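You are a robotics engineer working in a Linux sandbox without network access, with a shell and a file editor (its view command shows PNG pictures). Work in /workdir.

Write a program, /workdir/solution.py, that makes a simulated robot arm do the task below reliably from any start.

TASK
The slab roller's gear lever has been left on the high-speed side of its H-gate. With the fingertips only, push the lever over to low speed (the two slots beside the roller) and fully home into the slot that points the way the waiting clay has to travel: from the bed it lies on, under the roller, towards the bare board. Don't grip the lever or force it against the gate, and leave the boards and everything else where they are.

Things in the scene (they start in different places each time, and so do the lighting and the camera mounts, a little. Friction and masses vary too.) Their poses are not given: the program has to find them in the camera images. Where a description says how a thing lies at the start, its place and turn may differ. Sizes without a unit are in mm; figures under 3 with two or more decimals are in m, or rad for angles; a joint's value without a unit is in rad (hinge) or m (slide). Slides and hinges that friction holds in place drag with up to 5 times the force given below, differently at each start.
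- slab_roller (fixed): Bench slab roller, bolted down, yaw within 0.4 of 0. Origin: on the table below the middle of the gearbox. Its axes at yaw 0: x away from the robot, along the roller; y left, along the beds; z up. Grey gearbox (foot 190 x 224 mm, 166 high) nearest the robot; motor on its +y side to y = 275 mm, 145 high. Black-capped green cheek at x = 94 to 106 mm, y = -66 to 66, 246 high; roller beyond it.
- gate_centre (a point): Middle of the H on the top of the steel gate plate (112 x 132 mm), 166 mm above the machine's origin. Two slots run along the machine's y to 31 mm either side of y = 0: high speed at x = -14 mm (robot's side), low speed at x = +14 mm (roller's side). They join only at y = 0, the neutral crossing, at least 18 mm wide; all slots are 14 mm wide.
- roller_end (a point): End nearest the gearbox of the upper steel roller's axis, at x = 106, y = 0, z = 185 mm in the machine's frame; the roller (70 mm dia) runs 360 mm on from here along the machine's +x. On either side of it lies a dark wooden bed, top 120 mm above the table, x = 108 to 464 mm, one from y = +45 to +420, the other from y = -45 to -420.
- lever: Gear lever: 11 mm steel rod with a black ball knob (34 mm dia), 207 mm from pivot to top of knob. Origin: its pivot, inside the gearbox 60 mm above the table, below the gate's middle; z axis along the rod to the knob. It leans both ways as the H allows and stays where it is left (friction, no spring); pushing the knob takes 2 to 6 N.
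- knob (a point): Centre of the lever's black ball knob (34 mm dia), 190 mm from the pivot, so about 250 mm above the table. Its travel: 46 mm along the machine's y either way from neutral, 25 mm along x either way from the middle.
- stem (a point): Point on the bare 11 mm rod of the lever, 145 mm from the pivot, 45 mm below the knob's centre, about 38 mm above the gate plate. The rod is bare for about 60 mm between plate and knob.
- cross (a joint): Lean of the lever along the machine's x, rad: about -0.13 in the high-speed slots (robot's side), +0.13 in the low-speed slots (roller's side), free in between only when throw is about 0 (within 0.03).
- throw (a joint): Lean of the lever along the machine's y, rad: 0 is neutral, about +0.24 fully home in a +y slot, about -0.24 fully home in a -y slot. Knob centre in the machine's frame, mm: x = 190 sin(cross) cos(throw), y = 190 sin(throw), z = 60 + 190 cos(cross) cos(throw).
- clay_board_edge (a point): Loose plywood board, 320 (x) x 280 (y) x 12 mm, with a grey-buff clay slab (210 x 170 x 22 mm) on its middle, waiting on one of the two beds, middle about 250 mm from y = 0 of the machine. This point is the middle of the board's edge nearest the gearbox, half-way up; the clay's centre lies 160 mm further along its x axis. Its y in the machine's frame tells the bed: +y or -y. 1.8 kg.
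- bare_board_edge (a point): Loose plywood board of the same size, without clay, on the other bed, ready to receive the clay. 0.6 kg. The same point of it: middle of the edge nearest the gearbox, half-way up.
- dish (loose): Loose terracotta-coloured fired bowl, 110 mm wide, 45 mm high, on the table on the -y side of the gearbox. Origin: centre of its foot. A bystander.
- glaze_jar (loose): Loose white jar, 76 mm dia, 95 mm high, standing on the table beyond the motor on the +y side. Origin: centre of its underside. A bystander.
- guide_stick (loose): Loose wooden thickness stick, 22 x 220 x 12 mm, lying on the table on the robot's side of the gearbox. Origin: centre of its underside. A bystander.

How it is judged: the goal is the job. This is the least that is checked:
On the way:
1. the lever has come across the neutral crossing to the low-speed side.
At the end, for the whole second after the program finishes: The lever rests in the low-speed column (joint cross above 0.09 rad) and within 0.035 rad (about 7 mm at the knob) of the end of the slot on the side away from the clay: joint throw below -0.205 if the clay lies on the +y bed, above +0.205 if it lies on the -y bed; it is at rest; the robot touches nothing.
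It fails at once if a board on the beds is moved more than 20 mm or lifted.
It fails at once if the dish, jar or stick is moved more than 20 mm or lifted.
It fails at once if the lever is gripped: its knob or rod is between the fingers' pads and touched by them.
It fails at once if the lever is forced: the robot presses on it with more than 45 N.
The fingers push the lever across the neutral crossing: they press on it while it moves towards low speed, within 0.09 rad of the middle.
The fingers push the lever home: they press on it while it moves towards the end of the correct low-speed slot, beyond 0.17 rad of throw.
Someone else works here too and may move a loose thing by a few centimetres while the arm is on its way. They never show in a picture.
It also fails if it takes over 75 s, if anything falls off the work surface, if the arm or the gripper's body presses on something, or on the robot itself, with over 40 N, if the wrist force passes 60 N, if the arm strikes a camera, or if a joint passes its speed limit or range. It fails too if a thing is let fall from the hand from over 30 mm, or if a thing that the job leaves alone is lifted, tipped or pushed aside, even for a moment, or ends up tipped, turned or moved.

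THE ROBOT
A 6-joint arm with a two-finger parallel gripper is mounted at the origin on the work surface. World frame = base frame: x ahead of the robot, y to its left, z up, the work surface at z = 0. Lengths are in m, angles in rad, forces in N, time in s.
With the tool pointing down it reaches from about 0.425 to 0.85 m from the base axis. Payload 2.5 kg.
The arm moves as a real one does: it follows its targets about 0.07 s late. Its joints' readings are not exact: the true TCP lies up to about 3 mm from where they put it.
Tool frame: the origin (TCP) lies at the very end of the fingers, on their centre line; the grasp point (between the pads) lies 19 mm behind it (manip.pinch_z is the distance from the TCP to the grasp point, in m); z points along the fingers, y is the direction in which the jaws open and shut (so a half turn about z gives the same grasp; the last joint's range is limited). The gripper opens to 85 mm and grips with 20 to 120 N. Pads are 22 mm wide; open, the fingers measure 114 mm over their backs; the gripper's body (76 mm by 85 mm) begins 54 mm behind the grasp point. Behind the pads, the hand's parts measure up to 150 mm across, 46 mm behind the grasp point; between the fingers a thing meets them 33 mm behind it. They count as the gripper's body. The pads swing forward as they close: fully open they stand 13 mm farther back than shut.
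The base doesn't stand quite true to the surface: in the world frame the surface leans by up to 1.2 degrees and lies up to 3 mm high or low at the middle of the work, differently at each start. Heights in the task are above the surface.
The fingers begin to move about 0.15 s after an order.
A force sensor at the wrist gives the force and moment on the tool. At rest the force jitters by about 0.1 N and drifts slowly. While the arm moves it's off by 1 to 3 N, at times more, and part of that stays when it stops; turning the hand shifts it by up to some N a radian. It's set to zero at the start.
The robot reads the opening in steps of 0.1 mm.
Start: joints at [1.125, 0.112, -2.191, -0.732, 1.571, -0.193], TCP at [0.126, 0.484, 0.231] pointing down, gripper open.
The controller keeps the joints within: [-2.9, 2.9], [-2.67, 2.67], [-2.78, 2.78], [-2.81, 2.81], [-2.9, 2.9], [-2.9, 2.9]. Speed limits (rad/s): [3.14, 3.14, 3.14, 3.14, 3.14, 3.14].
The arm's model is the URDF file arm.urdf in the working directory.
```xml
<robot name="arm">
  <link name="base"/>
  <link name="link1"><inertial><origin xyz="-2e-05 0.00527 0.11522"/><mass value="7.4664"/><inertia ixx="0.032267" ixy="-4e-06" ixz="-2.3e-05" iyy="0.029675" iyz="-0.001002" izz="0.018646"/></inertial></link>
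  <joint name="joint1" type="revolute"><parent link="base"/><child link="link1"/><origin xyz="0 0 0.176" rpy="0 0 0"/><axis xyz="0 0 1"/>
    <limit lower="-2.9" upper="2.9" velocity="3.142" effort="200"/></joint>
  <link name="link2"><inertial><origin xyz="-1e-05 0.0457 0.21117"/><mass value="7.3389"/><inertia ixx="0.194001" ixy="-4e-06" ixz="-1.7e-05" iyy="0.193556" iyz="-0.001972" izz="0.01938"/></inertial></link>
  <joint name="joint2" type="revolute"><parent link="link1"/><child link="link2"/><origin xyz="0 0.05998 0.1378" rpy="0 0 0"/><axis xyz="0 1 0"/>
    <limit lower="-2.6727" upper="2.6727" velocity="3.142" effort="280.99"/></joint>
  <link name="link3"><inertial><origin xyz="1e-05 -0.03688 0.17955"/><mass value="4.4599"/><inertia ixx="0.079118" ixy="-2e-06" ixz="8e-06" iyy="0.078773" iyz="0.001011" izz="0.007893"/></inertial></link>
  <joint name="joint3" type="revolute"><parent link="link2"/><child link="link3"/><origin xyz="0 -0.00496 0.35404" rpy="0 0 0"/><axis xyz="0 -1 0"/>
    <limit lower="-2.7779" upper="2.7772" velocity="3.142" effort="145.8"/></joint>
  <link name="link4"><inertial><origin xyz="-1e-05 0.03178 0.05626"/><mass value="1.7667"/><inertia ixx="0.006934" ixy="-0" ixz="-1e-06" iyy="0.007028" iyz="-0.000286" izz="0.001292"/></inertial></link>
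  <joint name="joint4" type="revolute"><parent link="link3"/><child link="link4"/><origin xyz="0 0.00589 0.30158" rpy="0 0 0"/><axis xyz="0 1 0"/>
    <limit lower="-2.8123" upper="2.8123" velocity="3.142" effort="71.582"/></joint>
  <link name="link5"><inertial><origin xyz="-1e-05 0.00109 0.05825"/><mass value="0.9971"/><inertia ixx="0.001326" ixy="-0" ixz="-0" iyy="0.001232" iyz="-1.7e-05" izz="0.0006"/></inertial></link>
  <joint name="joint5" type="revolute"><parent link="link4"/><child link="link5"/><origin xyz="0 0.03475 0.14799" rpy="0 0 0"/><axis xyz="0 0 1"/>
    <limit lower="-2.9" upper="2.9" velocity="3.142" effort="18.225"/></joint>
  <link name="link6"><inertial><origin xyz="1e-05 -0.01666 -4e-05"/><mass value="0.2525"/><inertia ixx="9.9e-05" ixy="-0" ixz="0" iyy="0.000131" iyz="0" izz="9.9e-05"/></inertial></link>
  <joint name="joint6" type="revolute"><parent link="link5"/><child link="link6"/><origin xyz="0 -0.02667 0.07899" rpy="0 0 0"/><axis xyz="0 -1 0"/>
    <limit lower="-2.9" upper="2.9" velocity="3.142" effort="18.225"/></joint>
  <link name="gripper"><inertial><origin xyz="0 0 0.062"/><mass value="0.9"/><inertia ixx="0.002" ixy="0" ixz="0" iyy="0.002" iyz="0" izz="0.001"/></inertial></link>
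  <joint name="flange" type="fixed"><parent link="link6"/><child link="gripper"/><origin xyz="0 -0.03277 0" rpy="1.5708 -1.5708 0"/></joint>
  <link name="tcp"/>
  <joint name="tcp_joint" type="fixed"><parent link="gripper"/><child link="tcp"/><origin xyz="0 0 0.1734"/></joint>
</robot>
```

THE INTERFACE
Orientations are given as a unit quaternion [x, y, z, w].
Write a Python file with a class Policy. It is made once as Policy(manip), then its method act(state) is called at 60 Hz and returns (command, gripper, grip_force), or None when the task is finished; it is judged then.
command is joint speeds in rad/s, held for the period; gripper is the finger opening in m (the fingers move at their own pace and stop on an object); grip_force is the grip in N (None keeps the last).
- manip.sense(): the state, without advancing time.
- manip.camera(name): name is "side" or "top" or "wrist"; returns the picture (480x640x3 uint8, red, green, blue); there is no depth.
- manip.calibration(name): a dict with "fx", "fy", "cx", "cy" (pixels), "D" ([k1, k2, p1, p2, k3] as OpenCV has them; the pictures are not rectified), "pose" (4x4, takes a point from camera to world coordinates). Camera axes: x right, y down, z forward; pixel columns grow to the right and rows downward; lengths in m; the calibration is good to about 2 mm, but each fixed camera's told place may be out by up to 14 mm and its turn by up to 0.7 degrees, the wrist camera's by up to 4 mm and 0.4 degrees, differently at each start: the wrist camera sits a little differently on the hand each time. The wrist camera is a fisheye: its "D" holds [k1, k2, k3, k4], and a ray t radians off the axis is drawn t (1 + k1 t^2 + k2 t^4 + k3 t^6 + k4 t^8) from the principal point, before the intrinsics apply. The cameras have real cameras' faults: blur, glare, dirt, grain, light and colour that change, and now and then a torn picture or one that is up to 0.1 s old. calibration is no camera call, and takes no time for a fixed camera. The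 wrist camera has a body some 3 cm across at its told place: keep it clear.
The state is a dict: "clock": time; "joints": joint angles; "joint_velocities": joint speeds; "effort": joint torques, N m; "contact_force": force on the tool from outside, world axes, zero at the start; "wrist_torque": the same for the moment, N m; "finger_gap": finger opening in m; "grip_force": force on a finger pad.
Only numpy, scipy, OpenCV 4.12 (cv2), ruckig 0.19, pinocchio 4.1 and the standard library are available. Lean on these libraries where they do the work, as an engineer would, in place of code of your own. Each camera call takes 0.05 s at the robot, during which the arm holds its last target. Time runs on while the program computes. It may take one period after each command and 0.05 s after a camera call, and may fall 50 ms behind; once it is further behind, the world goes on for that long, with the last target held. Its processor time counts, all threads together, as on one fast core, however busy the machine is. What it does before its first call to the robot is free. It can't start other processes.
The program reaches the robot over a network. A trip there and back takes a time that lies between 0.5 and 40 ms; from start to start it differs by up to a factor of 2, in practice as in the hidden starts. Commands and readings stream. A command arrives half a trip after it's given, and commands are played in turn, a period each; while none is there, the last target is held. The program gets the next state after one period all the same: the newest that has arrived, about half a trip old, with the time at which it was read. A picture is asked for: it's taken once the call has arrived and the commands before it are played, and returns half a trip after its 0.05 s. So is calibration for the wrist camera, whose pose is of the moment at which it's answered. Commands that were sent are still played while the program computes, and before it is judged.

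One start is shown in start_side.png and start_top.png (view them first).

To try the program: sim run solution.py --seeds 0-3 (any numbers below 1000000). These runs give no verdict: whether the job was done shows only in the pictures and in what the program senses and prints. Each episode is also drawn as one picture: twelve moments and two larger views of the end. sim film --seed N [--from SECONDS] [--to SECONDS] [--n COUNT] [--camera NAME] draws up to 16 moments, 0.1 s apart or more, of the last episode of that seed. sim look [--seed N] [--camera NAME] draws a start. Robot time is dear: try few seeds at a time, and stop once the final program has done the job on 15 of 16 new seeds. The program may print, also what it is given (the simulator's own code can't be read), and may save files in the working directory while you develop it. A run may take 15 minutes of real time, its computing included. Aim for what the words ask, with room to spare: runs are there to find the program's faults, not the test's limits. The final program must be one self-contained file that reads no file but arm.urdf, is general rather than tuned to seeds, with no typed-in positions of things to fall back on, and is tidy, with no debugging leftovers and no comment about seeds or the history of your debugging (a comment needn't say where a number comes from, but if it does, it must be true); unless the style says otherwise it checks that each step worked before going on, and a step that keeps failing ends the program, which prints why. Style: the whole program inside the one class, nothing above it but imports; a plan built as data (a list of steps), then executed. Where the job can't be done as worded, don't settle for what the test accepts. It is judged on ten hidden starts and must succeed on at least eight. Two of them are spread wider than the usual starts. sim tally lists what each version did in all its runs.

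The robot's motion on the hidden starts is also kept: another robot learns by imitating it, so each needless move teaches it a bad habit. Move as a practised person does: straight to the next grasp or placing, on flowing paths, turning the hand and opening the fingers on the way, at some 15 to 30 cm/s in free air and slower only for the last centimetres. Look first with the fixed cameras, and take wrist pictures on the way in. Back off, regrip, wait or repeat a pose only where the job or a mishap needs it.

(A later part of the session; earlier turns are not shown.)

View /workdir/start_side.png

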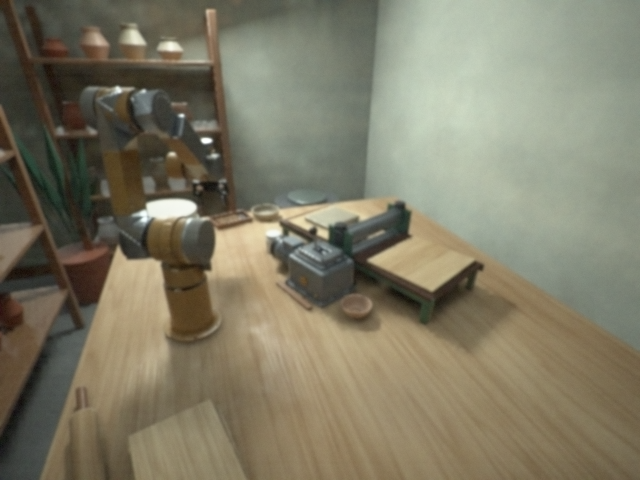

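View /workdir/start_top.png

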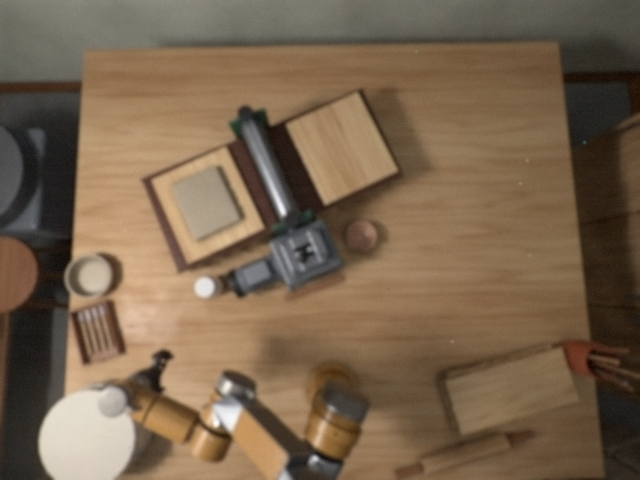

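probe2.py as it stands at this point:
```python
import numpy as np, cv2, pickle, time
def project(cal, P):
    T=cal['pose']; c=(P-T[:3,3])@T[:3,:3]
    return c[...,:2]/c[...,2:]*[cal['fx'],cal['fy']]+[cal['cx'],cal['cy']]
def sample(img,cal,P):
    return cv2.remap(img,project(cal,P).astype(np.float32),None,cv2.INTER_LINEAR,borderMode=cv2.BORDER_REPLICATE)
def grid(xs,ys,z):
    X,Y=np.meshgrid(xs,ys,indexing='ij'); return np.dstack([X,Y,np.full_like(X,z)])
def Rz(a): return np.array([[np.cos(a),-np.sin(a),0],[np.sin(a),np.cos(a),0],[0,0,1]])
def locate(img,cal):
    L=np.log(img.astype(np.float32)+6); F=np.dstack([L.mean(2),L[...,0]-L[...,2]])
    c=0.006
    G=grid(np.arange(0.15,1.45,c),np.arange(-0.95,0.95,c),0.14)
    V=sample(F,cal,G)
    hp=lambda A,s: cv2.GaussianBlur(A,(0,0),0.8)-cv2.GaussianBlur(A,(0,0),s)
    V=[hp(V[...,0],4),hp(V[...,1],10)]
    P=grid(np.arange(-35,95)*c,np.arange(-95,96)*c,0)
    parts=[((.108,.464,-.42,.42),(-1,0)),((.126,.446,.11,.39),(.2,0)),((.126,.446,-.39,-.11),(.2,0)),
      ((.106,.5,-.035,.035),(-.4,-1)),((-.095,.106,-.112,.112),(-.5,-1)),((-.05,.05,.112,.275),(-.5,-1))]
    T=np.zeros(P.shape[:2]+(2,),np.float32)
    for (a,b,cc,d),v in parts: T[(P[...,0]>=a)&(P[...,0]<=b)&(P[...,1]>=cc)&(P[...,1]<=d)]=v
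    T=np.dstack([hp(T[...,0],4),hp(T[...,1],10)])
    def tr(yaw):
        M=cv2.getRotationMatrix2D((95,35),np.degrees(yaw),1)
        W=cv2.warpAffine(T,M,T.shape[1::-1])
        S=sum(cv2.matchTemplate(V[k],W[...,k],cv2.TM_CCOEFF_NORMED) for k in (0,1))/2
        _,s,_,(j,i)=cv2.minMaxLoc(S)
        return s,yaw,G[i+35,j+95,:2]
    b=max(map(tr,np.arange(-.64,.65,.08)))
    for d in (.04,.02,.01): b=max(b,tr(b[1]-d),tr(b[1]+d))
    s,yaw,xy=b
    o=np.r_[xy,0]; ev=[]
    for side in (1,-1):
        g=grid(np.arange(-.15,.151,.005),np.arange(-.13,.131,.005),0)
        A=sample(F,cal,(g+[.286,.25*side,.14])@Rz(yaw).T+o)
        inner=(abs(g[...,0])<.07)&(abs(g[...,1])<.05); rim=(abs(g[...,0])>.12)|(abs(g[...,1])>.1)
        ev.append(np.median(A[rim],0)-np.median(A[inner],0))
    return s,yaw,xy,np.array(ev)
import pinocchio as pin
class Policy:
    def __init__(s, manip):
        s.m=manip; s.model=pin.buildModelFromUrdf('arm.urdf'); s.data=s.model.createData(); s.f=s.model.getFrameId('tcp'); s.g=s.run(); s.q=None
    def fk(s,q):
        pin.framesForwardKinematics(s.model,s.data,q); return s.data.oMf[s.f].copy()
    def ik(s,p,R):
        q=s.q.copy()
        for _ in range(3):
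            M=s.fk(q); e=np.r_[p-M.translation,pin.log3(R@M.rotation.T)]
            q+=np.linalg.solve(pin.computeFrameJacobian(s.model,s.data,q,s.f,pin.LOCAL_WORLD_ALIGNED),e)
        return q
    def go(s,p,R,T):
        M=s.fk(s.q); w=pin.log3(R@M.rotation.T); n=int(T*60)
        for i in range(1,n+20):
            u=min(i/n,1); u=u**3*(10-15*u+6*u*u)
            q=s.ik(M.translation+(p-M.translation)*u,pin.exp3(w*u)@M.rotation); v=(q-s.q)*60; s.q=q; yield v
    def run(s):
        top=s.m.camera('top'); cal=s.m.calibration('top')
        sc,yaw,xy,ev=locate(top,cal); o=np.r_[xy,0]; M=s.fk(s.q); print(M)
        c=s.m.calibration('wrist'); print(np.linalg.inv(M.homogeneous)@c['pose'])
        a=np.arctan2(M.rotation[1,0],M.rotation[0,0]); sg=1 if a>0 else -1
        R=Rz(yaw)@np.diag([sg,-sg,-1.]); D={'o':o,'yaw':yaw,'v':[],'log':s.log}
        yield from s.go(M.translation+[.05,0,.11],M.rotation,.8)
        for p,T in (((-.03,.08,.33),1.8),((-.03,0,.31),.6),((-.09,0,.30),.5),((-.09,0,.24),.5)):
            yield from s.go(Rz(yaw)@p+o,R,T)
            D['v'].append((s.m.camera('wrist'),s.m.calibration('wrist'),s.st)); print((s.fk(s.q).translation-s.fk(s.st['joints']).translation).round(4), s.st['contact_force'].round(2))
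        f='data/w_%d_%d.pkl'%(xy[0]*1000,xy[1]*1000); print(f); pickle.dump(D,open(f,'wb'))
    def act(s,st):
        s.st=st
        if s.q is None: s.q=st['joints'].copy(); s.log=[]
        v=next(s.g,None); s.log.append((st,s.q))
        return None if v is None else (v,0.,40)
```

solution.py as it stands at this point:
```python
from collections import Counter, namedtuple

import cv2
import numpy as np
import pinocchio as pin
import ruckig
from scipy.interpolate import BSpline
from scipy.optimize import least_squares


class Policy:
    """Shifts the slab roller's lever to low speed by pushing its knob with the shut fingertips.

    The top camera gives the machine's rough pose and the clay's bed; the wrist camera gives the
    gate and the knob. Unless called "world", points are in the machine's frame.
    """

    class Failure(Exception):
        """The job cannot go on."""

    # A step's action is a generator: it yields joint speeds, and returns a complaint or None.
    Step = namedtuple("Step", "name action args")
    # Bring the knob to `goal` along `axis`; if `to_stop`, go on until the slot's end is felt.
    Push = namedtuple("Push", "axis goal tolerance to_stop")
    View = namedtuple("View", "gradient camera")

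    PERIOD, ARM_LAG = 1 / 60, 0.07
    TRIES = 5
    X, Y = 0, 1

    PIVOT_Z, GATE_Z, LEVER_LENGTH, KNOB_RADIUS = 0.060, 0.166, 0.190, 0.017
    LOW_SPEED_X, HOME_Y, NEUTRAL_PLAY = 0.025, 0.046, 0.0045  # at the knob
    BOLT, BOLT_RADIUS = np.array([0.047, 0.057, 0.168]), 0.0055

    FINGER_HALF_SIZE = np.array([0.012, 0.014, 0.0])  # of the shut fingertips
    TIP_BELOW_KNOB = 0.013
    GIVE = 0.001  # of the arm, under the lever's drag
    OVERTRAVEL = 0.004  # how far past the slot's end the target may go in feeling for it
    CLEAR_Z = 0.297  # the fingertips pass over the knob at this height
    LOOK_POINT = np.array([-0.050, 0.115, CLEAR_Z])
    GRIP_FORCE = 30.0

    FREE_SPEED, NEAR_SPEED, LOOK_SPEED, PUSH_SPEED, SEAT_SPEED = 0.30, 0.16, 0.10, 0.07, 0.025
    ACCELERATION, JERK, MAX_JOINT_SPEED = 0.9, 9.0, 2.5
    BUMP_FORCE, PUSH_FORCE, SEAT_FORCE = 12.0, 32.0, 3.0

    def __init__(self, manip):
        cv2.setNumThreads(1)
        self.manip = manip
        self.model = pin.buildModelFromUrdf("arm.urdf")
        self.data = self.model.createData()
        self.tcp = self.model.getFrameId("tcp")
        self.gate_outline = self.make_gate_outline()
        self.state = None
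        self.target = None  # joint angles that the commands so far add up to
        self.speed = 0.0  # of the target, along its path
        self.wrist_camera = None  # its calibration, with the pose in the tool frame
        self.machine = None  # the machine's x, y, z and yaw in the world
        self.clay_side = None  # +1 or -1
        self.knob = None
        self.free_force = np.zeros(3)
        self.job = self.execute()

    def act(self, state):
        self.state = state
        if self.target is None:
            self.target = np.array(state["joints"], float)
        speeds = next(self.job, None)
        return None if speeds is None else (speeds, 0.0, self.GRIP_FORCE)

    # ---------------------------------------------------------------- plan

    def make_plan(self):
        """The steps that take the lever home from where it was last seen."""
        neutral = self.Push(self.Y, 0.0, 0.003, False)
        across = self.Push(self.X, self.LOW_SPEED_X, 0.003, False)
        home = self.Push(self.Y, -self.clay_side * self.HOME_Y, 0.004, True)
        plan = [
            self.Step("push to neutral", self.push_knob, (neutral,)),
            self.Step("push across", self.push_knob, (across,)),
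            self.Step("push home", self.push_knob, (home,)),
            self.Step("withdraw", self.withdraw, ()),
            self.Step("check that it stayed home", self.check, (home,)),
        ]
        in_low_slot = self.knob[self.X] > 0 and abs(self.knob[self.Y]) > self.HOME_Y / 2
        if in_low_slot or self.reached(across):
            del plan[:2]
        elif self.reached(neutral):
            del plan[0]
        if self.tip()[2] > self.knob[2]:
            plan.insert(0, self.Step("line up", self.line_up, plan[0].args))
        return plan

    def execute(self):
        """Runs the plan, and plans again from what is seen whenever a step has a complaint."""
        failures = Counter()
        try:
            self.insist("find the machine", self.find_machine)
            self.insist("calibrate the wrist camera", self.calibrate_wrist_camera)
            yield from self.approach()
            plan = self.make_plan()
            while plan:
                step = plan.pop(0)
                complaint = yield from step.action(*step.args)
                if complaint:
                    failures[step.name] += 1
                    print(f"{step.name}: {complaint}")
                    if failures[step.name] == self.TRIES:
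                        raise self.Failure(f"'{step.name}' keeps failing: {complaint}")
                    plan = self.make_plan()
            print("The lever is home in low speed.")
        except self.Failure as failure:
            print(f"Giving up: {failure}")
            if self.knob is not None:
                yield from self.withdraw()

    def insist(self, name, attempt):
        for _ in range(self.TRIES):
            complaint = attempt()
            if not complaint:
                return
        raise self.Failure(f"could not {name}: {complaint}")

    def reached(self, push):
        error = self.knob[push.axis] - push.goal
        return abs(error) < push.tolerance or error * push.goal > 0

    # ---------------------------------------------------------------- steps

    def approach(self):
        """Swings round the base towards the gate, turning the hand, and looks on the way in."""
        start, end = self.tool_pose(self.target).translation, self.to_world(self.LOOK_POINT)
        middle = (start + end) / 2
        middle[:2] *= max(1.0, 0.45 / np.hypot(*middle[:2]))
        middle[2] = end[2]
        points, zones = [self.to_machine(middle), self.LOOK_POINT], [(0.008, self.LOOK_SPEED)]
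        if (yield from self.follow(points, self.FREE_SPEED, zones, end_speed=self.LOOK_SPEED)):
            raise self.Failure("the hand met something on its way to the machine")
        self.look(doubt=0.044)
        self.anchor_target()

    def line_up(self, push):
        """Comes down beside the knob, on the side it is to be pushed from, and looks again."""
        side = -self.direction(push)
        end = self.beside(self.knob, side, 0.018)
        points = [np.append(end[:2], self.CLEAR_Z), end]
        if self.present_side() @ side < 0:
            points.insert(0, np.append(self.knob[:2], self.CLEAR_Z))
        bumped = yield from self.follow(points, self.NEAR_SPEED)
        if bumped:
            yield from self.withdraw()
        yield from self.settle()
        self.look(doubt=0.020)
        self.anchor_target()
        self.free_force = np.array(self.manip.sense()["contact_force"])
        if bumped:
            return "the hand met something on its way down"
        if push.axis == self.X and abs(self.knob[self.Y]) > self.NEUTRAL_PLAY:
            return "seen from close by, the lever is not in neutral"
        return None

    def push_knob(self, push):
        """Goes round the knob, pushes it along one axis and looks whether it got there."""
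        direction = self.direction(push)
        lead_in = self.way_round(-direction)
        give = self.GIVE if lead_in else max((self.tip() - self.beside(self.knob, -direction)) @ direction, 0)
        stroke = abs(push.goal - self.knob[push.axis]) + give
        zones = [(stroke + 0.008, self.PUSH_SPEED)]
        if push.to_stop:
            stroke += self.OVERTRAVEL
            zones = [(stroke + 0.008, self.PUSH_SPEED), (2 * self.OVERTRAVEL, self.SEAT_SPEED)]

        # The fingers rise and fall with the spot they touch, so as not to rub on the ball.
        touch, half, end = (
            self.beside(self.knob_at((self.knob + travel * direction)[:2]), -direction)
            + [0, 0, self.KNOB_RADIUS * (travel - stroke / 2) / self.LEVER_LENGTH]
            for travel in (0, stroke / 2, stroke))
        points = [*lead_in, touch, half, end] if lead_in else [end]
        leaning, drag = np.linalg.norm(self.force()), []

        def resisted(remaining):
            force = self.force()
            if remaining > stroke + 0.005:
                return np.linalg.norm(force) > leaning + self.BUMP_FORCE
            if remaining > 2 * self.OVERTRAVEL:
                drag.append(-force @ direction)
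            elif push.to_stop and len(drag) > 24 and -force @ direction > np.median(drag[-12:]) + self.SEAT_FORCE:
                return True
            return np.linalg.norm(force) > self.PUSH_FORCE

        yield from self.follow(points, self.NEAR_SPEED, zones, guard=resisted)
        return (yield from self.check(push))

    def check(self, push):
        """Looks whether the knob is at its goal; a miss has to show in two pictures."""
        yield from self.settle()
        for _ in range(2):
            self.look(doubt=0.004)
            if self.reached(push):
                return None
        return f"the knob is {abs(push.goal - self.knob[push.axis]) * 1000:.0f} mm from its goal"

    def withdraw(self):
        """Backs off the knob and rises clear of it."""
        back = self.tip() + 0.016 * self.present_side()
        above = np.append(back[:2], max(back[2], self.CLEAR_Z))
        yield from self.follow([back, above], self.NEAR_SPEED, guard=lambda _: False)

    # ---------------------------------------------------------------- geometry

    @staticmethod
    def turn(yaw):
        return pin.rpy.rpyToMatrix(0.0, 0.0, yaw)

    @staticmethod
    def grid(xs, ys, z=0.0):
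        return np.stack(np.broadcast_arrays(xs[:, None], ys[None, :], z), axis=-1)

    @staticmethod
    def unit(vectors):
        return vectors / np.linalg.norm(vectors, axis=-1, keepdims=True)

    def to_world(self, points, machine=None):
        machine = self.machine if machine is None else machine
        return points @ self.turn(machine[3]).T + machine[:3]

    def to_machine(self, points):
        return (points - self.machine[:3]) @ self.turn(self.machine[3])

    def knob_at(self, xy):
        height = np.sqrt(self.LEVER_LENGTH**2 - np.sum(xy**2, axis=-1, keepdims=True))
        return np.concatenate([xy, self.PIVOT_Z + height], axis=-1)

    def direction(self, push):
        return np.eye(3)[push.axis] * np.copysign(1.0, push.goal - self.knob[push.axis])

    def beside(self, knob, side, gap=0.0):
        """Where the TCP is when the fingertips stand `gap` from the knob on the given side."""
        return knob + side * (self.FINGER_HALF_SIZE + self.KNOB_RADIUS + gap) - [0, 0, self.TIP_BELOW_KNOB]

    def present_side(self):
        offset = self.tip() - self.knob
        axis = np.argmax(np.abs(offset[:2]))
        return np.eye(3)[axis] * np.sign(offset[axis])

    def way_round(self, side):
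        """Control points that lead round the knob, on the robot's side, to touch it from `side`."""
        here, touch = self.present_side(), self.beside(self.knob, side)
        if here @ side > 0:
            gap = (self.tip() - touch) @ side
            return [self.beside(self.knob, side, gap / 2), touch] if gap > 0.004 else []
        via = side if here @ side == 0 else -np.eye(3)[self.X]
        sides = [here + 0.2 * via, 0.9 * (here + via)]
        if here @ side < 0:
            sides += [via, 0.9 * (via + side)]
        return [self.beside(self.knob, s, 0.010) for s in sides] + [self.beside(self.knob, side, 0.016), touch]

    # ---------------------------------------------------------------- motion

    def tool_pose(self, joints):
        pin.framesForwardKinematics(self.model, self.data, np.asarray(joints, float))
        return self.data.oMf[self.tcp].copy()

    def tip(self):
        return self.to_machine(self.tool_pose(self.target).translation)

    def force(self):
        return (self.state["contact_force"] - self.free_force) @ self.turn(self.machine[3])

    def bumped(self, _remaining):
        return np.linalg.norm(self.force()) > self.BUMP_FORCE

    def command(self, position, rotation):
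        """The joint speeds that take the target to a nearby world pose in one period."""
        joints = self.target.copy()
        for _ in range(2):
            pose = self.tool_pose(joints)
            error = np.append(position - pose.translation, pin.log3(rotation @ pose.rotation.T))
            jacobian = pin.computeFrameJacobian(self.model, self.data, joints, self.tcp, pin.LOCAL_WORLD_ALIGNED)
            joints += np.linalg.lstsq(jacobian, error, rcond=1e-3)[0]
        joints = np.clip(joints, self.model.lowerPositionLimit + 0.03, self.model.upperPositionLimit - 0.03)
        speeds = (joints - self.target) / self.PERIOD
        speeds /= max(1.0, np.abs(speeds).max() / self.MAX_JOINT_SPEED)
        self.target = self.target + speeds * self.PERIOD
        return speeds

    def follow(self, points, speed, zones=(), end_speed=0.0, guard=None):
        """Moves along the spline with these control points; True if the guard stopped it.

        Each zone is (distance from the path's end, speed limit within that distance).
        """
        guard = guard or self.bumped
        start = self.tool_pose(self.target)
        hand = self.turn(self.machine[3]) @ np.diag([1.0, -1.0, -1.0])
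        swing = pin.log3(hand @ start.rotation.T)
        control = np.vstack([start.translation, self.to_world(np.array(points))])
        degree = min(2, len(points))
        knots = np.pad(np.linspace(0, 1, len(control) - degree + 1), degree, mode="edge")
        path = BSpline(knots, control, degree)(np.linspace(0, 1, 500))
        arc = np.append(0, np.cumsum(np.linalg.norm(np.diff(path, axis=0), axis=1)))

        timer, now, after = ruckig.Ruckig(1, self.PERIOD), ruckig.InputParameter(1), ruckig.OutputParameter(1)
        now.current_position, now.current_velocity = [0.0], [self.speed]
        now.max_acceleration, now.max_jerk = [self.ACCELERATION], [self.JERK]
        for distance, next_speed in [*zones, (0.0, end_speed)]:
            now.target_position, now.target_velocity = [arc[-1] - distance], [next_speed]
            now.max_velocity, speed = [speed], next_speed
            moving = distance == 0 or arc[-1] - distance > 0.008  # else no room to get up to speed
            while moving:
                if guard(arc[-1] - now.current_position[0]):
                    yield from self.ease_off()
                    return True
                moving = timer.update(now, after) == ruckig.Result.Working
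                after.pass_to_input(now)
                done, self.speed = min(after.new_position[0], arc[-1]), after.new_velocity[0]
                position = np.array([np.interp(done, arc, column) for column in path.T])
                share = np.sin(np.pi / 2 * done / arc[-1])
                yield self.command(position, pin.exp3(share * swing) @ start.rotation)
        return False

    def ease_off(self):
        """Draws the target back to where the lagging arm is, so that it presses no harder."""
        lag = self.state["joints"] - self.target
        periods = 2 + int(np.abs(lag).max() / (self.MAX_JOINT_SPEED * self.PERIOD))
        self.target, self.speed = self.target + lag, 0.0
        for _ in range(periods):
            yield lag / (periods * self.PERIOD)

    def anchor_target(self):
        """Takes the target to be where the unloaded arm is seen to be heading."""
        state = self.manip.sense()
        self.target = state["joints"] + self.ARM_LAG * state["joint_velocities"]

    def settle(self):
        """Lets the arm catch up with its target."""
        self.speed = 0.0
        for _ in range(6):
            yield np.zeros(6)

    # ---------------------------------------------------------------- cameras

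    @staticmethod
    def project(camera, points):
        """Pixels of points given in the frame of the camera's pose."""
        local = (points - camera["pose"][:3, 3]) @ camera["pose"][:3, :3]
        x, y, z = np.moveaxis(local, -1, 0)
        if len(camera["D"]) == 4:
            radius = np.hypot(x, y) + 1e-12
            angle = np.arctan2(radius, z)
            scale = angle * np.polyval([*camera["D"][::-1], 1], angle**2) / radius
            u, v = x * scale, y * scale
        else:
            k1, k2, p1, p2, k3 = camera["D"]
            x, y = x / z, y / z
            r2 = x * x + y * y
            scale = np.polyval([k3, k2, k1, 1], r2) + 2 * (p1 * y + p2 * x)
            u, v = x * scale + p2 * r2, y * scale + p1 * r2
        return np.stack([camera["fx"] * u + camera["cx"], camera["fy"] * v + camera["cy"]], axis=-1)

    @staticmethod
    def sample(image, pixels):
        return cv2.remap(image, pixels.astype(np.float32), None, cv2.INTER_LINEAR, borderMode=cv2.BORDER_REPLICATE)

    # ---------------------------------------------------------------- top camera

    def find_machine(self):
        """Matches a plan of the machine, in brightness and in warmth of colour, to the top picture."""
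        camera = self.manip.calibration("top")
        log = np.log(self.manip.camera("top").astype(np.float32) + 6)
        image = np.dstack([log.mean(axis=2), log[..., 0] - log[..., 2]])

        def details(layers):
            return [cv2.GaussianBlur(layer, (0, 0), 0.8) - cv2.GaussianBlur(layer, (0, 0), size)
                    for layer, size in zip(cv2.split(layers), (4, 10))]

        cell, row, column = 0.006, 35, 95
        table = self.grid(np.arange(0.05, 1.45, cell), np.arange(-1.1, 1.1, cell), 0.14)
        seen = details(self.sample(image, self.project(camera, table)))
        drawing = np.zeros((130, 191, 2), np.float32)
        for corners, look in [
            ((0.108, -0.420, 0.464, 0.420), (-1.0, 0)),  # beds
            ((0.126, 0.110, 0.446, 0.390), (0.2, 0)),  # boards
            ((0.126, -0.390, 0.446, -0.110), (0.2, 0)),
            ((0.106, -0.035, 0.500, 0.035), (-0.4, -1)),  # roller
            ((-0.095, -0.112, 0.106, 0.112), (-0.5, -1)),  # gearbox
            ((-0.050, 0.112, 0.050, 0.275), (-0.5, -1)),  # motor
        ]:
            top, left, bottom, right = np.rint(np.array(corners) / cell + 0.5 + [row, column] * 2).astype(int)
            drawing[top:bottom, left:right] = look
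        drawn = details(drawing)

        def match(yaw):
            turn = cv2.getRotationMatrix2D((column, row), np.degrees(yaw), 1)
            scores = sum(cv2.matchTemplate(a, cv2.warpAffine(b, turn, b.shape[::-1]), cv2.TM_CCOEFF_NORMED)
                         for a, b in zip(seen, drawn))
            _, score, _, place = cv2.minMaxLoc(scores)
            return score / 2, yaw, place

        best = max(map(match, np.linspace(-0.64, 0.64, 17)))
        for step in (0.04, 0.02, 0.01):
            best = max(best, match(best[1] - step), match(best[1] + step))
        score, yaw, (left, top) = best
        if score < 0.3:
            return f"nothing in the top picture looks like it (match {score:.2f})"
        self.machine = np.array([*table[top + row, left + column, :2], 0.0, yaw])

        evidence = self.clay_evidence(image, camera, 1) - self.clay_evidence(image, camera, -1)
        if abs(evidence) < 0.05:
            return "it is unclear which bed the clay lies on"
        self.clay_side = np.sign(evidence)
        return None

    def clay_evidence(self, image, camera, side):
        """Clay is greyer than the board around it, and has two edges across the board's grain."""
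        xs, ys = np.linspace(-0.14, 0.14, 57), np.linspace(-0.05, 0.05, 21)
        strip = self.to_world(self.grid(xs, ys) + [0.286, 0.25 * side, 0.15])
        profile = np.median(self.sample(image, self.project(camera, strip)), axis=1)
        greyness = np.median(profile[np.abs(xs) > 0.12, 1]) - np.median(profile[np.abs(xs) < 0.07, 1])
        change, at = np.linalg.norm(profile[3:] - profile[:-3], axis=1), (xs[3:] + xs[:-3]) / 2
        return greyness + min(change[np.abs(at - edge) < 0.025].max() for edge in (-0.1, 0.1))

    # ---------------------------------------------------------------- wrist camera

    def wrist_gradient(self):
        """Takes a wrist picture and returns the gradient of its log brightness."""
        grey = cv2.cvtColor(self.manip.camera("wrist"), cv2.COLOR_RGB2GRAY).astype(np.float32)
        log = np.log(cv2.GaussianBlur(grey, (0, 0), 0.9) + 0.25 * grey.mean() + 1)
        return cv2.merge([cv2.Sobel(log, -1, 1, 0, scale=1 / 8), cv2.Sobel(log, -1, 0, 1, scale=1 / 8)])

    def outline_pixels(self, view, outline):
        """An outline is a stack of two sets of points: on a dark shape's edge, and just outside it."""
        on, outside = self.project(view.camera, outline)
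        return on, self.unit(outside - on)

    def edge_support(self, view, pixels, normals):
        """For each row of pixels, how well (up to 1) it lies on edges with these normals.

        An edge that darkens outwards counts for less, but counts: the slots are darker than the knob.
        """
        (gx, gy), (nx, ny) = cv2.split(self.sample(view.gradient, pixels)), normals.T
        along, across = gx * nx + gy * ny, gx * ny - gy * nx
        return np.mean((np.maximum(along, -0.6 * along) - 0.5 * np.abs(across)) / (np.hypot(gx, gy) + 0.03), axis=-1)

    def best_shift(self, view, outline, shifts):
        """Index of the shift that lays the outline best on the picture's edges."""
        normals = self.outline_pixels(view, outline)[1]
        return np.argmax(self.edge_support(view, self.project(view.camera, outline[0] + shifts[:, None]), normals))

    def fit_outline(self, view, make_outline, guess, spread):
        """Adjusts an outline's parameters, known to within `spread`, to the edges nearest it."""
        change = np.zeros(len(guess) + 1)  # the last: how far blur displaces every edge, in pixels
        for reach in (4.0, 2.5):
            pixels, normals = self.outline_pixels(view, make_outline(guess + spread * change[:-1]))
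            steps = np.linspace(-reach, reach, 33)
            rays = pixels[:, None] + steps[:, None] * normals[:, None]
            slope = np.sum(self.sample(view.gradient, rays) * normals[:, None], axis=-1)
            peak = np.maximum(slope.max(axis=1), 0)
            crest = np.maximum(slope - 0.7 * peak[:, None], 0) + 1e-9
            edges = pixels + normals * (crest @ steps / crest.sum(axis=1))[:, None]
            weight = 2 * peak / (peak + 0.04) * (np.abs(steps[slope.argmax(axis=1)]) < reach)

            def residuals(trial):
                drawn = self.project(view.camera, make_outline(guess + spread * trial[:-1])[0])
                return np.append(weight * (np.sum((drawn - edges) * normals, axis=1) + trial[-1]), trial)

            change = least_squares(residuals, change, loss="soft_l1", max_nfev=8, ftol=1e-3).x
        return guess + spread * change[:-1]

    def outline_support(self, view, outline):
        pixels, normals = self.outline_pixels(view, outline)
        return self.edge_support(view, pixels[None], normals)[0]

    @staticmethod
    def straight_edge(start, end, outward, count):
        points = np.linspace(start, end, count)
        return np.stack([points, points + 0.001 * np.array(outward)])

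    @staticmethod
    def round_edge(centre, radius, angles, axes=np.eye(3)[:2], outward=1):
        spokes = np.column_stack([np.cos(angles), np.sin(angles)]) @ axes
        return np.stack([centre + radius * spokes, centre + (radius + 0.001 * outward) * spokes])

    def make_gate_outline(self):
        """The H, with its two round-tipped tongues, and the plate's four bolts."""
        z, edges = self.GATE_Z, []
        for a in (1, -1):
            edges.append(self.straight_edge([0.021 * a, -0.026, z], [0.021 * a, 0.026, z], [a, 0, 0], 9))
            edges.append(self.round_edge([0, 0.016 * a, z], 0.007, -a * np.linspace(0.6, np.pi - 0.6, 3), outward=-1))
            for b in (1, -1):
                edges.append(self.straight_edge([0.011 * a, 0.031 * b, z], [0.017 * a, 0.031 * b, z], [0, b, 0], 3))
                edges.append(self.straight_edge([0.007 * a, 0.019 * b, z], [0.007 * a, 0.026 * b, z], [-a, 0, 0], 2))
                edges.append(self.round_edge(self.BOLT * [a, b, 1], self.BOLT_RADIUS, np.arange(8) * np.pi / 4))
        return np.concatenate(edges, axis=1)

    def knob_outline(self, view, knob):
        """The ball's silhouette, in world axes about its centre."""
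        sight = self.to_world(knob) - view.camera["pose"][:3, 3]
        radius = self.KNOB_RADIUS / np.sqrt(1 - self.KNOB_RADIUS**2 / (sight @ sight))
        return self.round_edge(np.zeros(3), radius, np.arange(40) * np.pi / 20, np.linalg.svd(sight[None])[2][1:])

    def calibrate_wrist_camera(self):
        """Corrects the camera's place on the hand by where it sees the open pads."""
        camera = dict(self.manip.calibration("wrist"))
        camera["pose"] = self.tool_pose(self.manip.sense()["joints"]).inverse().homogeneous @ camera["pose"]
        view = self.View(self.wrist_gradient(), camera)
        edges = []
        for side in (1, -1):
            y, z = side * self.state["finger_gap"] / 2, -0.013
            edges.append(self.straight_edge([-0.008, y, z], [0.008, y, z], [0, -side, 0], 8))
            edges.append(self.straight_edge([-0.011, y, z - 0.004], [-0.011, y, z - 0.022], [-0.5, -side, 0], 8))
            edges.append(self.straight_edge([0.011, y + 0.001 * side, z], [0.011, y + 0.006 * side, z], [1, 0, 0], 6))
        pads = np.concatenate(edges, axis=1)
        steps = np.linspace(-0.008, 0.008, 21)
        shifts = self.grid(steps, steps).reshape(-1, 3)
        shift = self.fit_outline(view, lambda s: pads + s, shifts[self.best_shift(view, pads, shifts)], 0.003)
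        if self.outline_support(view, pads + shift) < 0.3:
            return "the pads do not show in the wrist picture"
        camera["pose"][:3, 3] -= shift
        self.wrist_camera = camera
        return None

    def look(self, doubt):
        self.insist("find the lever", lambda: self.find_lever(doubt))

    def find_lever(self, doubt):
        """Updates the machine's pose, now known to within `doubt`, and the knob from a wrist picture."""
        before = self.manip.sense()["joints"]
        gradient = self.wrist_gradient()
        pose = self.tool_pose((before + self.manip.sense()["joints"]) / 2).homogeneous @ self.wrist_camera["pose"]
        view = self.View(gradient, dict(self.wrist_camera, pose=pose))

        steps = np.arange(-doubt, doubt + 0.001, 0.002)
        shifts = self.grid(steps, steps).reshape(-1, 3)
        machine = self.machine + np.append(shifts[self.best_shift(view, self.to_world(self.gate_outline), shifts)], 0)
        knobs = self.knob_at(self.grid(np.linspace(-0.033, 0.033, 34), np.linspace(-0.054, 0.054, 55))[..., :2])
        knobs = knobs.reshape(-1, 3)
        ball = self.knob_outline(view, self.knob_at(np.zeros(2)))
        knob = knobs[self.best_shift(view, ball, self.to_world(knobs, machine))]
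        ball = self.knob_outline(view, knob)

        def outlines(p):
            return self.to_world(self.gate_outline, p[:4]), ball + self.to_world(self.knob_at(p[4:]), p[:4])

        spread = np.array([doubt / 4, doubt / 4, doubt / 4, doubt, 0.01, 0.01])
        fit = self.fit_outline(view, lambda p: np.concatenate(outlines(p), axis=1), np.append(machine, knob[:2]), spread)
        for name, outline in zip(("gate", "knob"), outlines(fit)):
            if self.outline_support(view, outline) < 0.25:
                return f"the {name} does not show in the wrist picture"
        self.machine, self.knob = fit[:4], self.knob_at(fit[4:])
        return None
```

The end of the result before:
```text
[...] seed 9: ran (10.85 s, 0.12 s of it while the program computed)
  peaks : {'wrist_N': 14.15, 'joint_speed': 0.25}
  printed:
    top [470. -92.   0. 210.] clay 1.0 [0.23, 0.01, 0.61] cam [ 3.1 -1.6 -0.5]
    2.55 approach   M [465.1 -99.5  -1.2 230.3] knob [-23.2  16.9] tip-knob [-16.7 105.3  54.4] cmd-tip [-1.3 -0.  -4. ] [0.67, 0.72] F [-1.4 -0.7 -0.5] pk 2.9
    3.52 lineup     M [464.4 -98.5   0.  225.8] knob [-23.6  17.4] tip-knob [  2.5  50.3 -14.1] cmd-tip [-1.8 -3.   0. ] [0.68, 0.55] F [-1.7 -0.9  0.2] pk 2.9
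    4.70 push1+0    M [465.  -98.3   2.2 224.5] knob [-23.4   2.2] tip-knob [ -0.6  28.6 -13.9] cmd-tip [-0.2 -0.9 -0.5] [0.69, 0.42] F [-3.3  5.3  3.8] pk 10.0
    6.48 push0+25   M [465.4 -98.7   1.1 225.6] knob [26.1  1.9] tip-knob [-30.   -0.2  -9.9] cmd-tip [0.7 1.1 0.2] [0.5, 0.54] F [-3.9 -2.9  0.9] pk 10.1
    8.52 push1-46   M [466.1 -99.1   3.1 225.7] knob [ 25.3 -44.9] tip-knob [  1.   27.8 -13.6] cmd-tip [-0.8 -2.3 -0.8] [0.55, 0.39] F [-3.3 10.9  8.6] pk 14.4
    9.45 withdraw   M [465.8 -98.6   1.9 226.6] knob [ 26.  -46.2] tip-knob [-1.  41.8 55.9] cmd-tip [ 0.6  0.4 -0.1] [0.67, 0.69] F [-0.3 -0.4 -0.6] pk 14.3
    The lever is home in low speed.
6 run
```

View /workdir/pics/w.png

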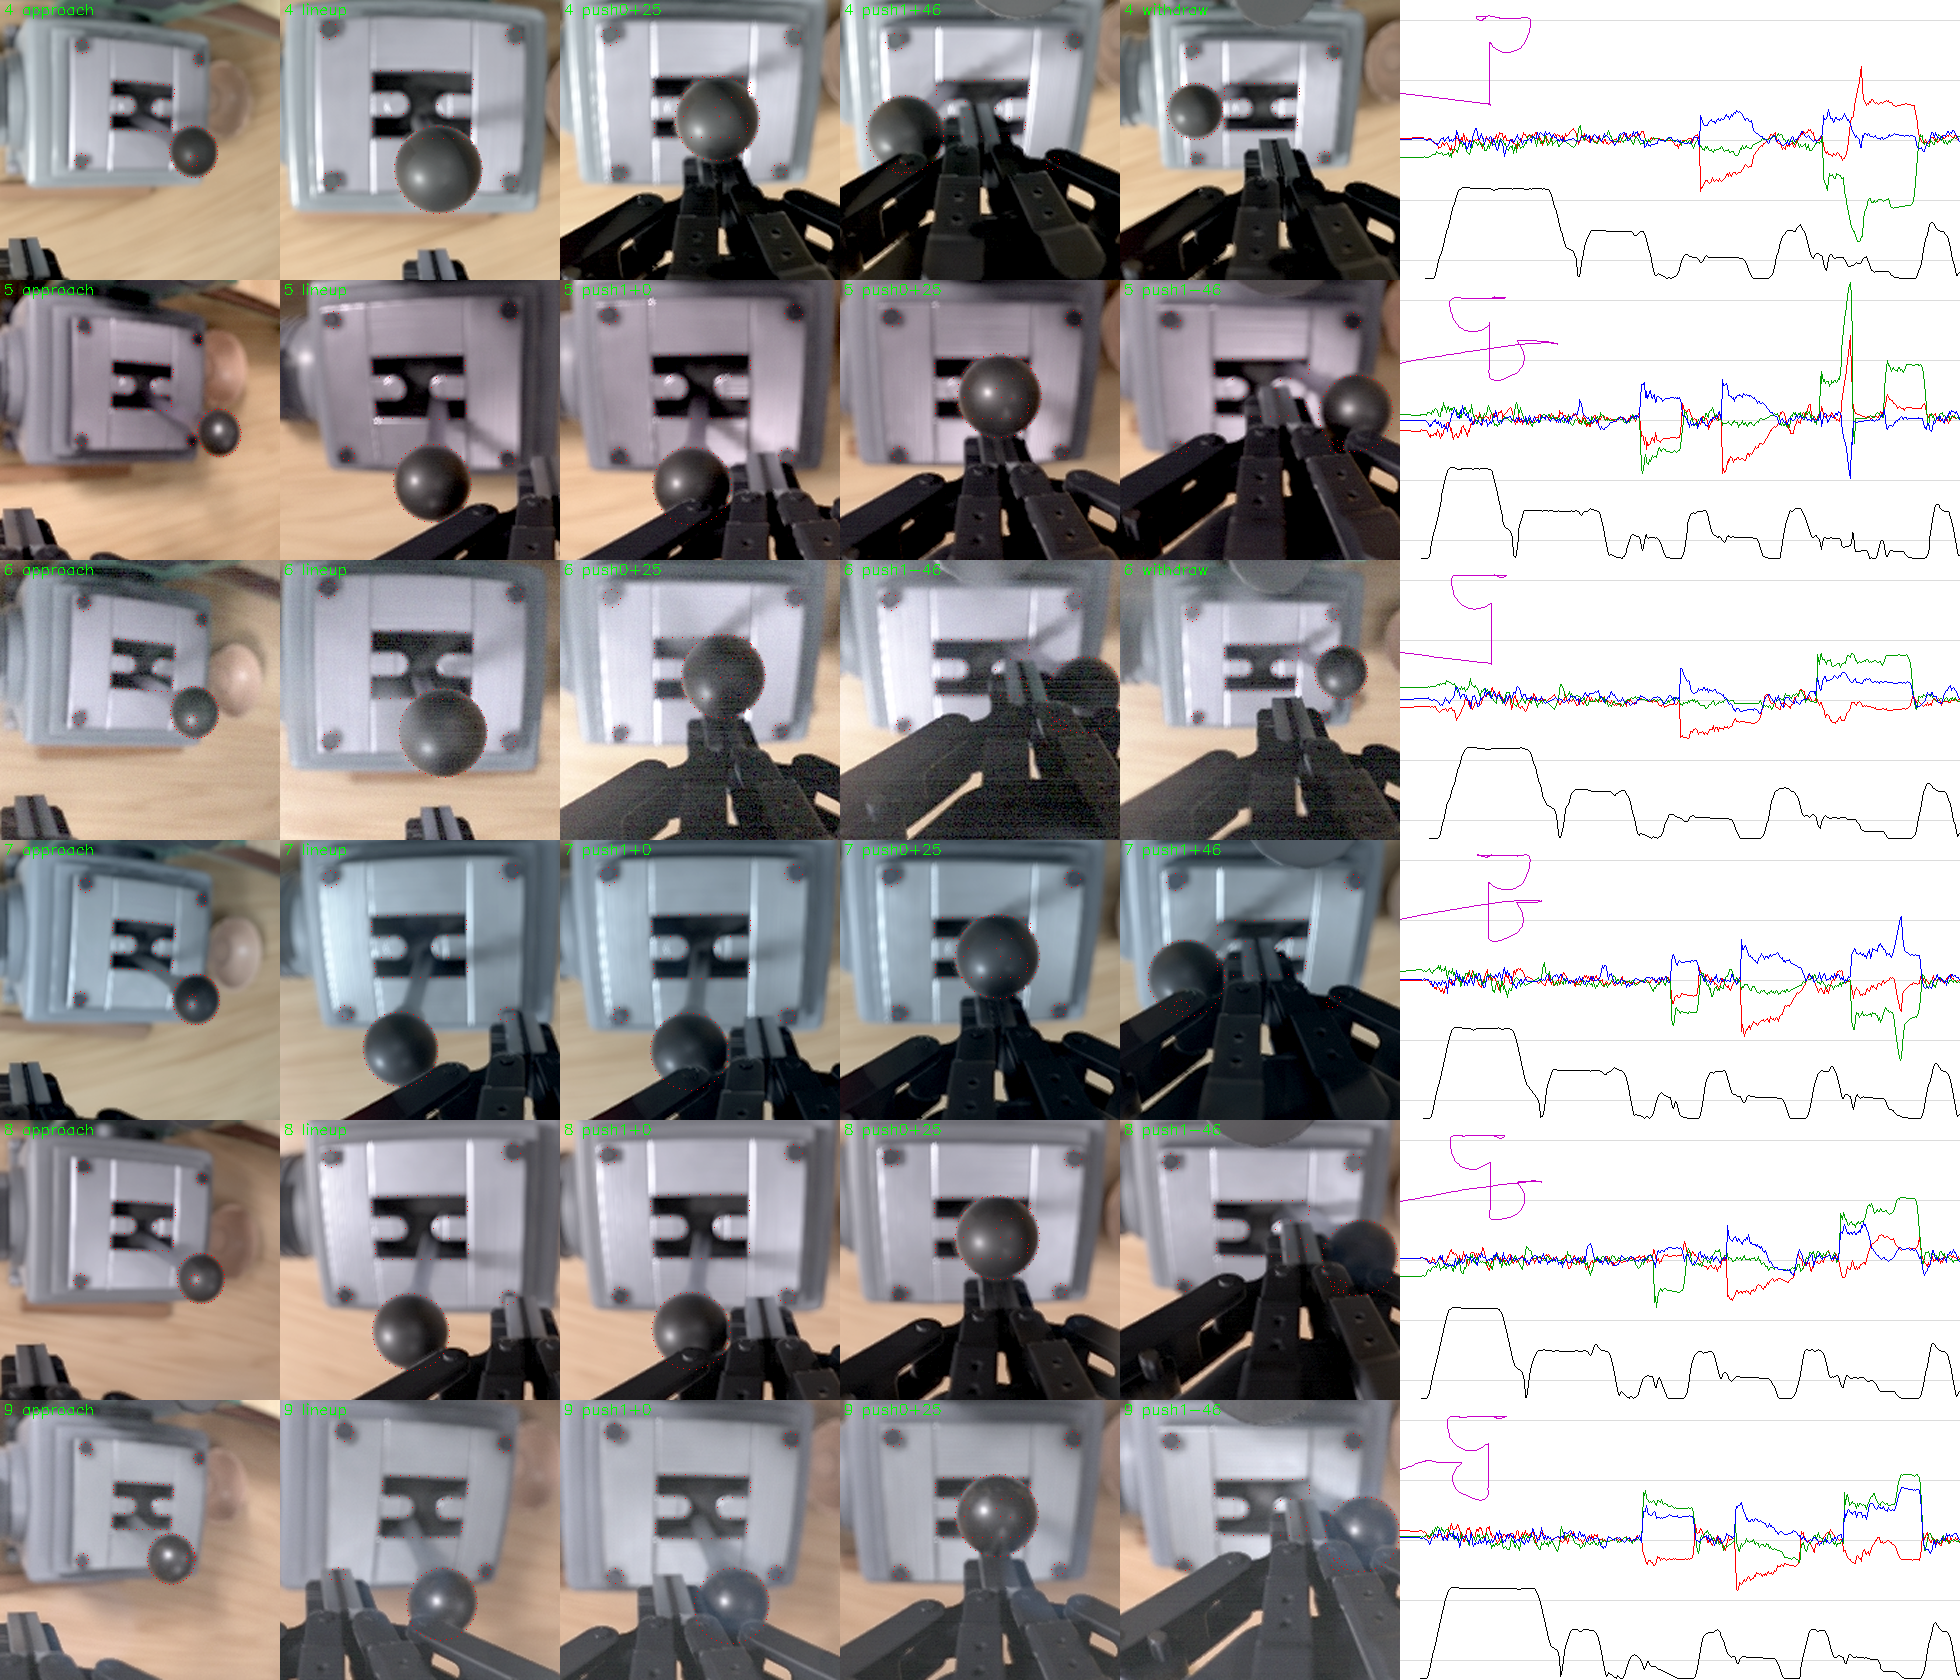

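```bash
cd /workdir; python3 - <<'E'
s=open('solution.py').read()
def rep(a,b):
    global s
    assert s.count(a)==1,a; s=s.replace(a,b)
def between(a,b,new):
    global s
    i=s.index(a); j=s.index(b,i); s=s[:i]+new+s[j:]
rep('0.025, 0.046, 0.0045','0.0265, 0.046, 0.0045')
rep('TIP_BELOW_KNOB = 0.013','TIP_BELOW_KNOB = 0.014')
rep('self.Y, 0.0, 0.003','self.Y, 0.0, 0.004')
rep('elif self.reached(neutral):','elif abs(self.knob[self.Y]) < 0.75 * neutral.tolerance:')
rep('0.9, 9.0, 2.5','0.9, 12.0, 2.5'); rep('in range(6):','in range(4):')
rep('''        return abs(error) < push.tolerance or error * push.goal > 0
''','''        in_column = self.knob[self.X] > 0 or not push.to_stop
        return in_column and (abs(error) < push.tolerance or error * push.goal > 0)
''')
s=s.replace('        self.look(doubt','        yield from self.look(doubt')
rep('''    def look(self, doubt):
        self.insist("find the lever", lambda: self.find_lever(doubt))

''','')
rep('''    def withdraw(self):''','''    def look(self, doubt):
        """Finds the lever from where the hand is or, failing that, from above the gate."""
        if all(self.find_lever(doubt) for _ in range(3)):
            if not self.hand_is_up():
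                yield from self.withdraw()
            yield from self.follow([self.LOOK_POINT * [1, 0, 1]], self.NEAR_SPEED)
            yield from self.settle()
            self.insist("find the lever", lambda: self.find_lever(self.TOP_CAMERA_DOUBT))

    def withdraw(self):''')
rep('doubt=0.044','doubt=self.TOP_CAMERA_DOUBT')
rep('    X, Y = 0, 1\n','    X, Y = 0, 1\n    TOP_CAMERA_DOUBT = 0.044  # how far the gate may be from where the top camera puts it\n')
rep('if self.tip()[2] > self.knob[2]:','if self.hand_is_up():')
rep('if self.knob is not None:','if not self.hand_is_up():')
rep('''    def force(self):''','''    def hand_is_up(self):
        return self.knob is None or self.tip()[2] > self.knob[2]

    def force(self):''')
rep('''        direction = self.direction(push)
        lead_in''','''        if self.hand_is_up():
            return "the hand had to leave the knob to see it"
        direction = self.direction(push)
        lead_in''')
rep('''        camera = self.manip.calibration("top")
        log = np.log(self.manip.camera("top").astype(np.float32) + 6)
        image = np.dstack([log.mean(axis=2), log[..., 0] - log[..., 2]])
''','''        pictures = [self.fixed_picture(name) for name in ("top", "side")]
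        image, camera = pictures[0]
''')
rep('''-- top camera

''','''-- fixed cameras

    def fixed_picture(self, name):
        """A picture as two layers, log brightness and warmth of colour, with its calibration."""
        log = np.log(self.manip.camera(name).astype(np.float32) + 6)
        return cv2.transform(log, np.array([[1 / 3, 1 / 3, 1 / 3], [1, 0, -1]])), self.manip.calibration(name)

''')
rep('Matches a plan of the machine, in brightness and in warmth of colour, to the top picture.','Matches a drawing of the machine to the top picture, then finds the bed with the clay.')
rep('self.clay_evidence(image, camera, 1) - self.clay_evidence(image, camera, -1)','sum(side * self.clay_evidence(*picture, side) for picture in pictures for side in (1, -1))')
rep('self.insist("calibrate the wrist camera", self.calibrate_wrist_camera)','self.calibrate_wrist_camera()')
rep('''        view = self.View(self.wrist_gradient(), camera)
        edges = []''','''        edges = []''')
between('        shift = self.fit_outline(view, lambda s','    def find_lever','''        for _ in range(3):
            view = self.View(self.wrist_gradient(), camera)
            shift = self.fit_outline(view, lambda s: pads + s, shifts[self.best_shift(view, pads, shifts)], 0.003)
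            if self.outline_support(view, pads + shift) > 0.3 and abs(shift[1]) < 0.005:
                camera["pose"][:3, 3] -= shift
                break
        self.wrist_camera = camera

''')
rep('by where it sees the open pads.','by where it sees the open pads, if they show clearly.')
rep('''        guard = guard or self.bumped
''','''        guard = guard or (lambda _: np.linalg.norm(self.force()) > self.BUMP_FORCE)
''')
between('    def bumped(','    def command','')
rep('''
        timer, now''','''        if arc[-1] < 1e-4:
            return False

        timer, now''')
rep('''speed limit within that distance).
''','''speed limit within that distance).
        The guard is called each period with the distance still to go.
''')
open('solution.py','w').write(s)
E
cat > off4.py <<'E'
import pickle,numpy as np,sys
from solution import Policy
np.set_printoptions(precision=2,suppress=True,linewidth=200)
class M:
    def camera(s,n): return s.im
    def calibration(s,n): return s.c[n]
    def sense(s): return s.st
class P(Policy):
    def best_shift(s,v,o,sh):
        sc=s.edge_support(v,s.project(v.camera,o[0]+sh[:,None]),s.outline_pixels(v,o)[1]); i=sc.argmax()
        far=np.linalg.norm(sh-sh[i],axis=1)>.009
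        s.out.append('%.2f/%.2f'%(sc[i],sc[far].max()) if far.sum()>20 else '-'); return i
for i in sys.argv[1:]:
    D=pickle.load(open(f'data/r{i}.pkl','rb')); m=M(); m.c=D['cals']; p=P(m); p.out=[]
    W=[x for x in D['ims'] if x[0]=='wrist']; _,m.im,m.st=W[0]; p.state=m.st; p.calibrate_wrist_camera()
    for k,(_,m.im,m.st) in enumerate(W[1:]):
        p.out.append('|'); p.machine=D['machine']*[1,1,k>0,1]; p.find_lever([.044,.02,.004][min(k,2)])
    print(i,*p.out)
E
python3 off4.py 4 5 6 7 8 9
cat > fuzz.py <<'E'
# kinematic dry run of the plan: clearances, joint ranges, speeds, exceptions
import numpy as np
from solution import Policy
rng=np.random.default_rng(0)
class M:
    def sense(s): return s.st
class P(Policy):
    def find_machine(s): s.machine=s.true+np.r_[rng.uniform(-.025,.025,2),0,rng.uniform(-.03,.03)]; s.clay_side=rng.choice([-1,1])
    def calibrate_wrist_camera(s): pass
    def find_lever(s,d): s.machine=s.true; s.knob=s.knob_at(s.k.copy())
    def push_knob(s,p): s.dir=s.direction(p)[:2]; return super().push_knob(p)
import io,contextlib
Q=[];V=[];C=[];T=[];bad=0
for n in range(150):
    m=M(); p=P(m); p.dir=None; p.true=np.array([rng.uniform(.39,.62),rng.uniform(-.3,.3),0,rng.uniform(-.5,.5)]); p.k=np.array([-.025,rng.uniform(-.046,.046)])
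    q=np.array([1.125,.112,-2.191,-.732,1.571,-.193]); o=io.StringIO(); t=0
    with contextlib.redirect_stdout(o):
      while True:
        m.st=dict(joints=q.copy(),joint_velocities=np.zeros(6),contact_force=np.zeros(3)); r=p.act(m.st)
        if r is None: break
        q=q+r[0]/60; Q.append(q); V.append(abs(r[0]).max()); t+=1/60
        d=p.knob_at(p.k)-(p.tool_pose(q).translation-p.true[:3])@p.turn(p.true[3])
        e=np.r_[np.maximum(abs(d[:2])-[.012,.014],0),max(-d[2],0)]; gap=np.linalg.norm(e)-.017
        if p.dir is not None and gap<0 and d[:2]@p.dir>.02: p.k=np.clip(p.k-gap*p.dir,[-.0275,-.046],[.0275,.046])
        elif (e>.002).sum()>1 and e[2]>0: C.append(gap)
        elif e[0]>.01 and e[1]>.01: C.append(gap)
    T.append(t); bad+=o.getvalue()!='The lever is home in low speed.\n'
print(bad,np.min(Q,0).round(2),np.max(Q,0).round(2),max(V),min(C),min(T),max(T))
E
python3 fuzz.py
```

```text
4 0.78/0.24 | 0.63/0.32 0.74/0.40 | 0.64/0.24 0.61/0.26 | - 0.53/0.29 | - 0.58/0.34 | - 0.75/0.41
5 0.75/0.24 | 0.69/0.30 0.67/0.42 | 0.73/0.26 0.62/0.30 | - 0.44/0.27 | - 0.48/0.32 | - 0.52/0.34 | - 0.53/0.38 | - 0.41/0.32 | - 0.64/0.40
6 0.55/0.27 | 0.68/0.31 0.73/0.38 | 0.67/0.22 0.50/0.23 | - 0.45/0.28 | - 0.46/0.33 | - 0.69/0.40
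7 0.68/0.27 | 0.67/0.33 0.78/0.38 | 0.67/0.26 0.61/0.31 | - 0.48/0.31 | - 0.53/0.30 | - 0.54/0.35 | - 0.74/0.38
8 0.71/0.31 | 0.69/0.32 0.70/0.37 | 0.70/0.26 0.61/0.36 | - 0.49/0.39 | - 0.52/0.31 | - 0.45/0.34 | - 0.71/0.40
9 0.64/0.25 | 0.65/0.27 0.66/0.32 | 0.67/0.24 0.48/0.22 | - 0.40/0.23 | - 0.50/0.25 | - 0.38/0.32 | - 0.68/0.35
0 [-0.89 -0.7  -2.61 -0.76  1.57 -1.37] [ 1.12  0.74 -0.98 -0.15  1.57  1.06] 1.8225676810253917 0.007368561293015757 6.366666666666649 10.066666666666746
```

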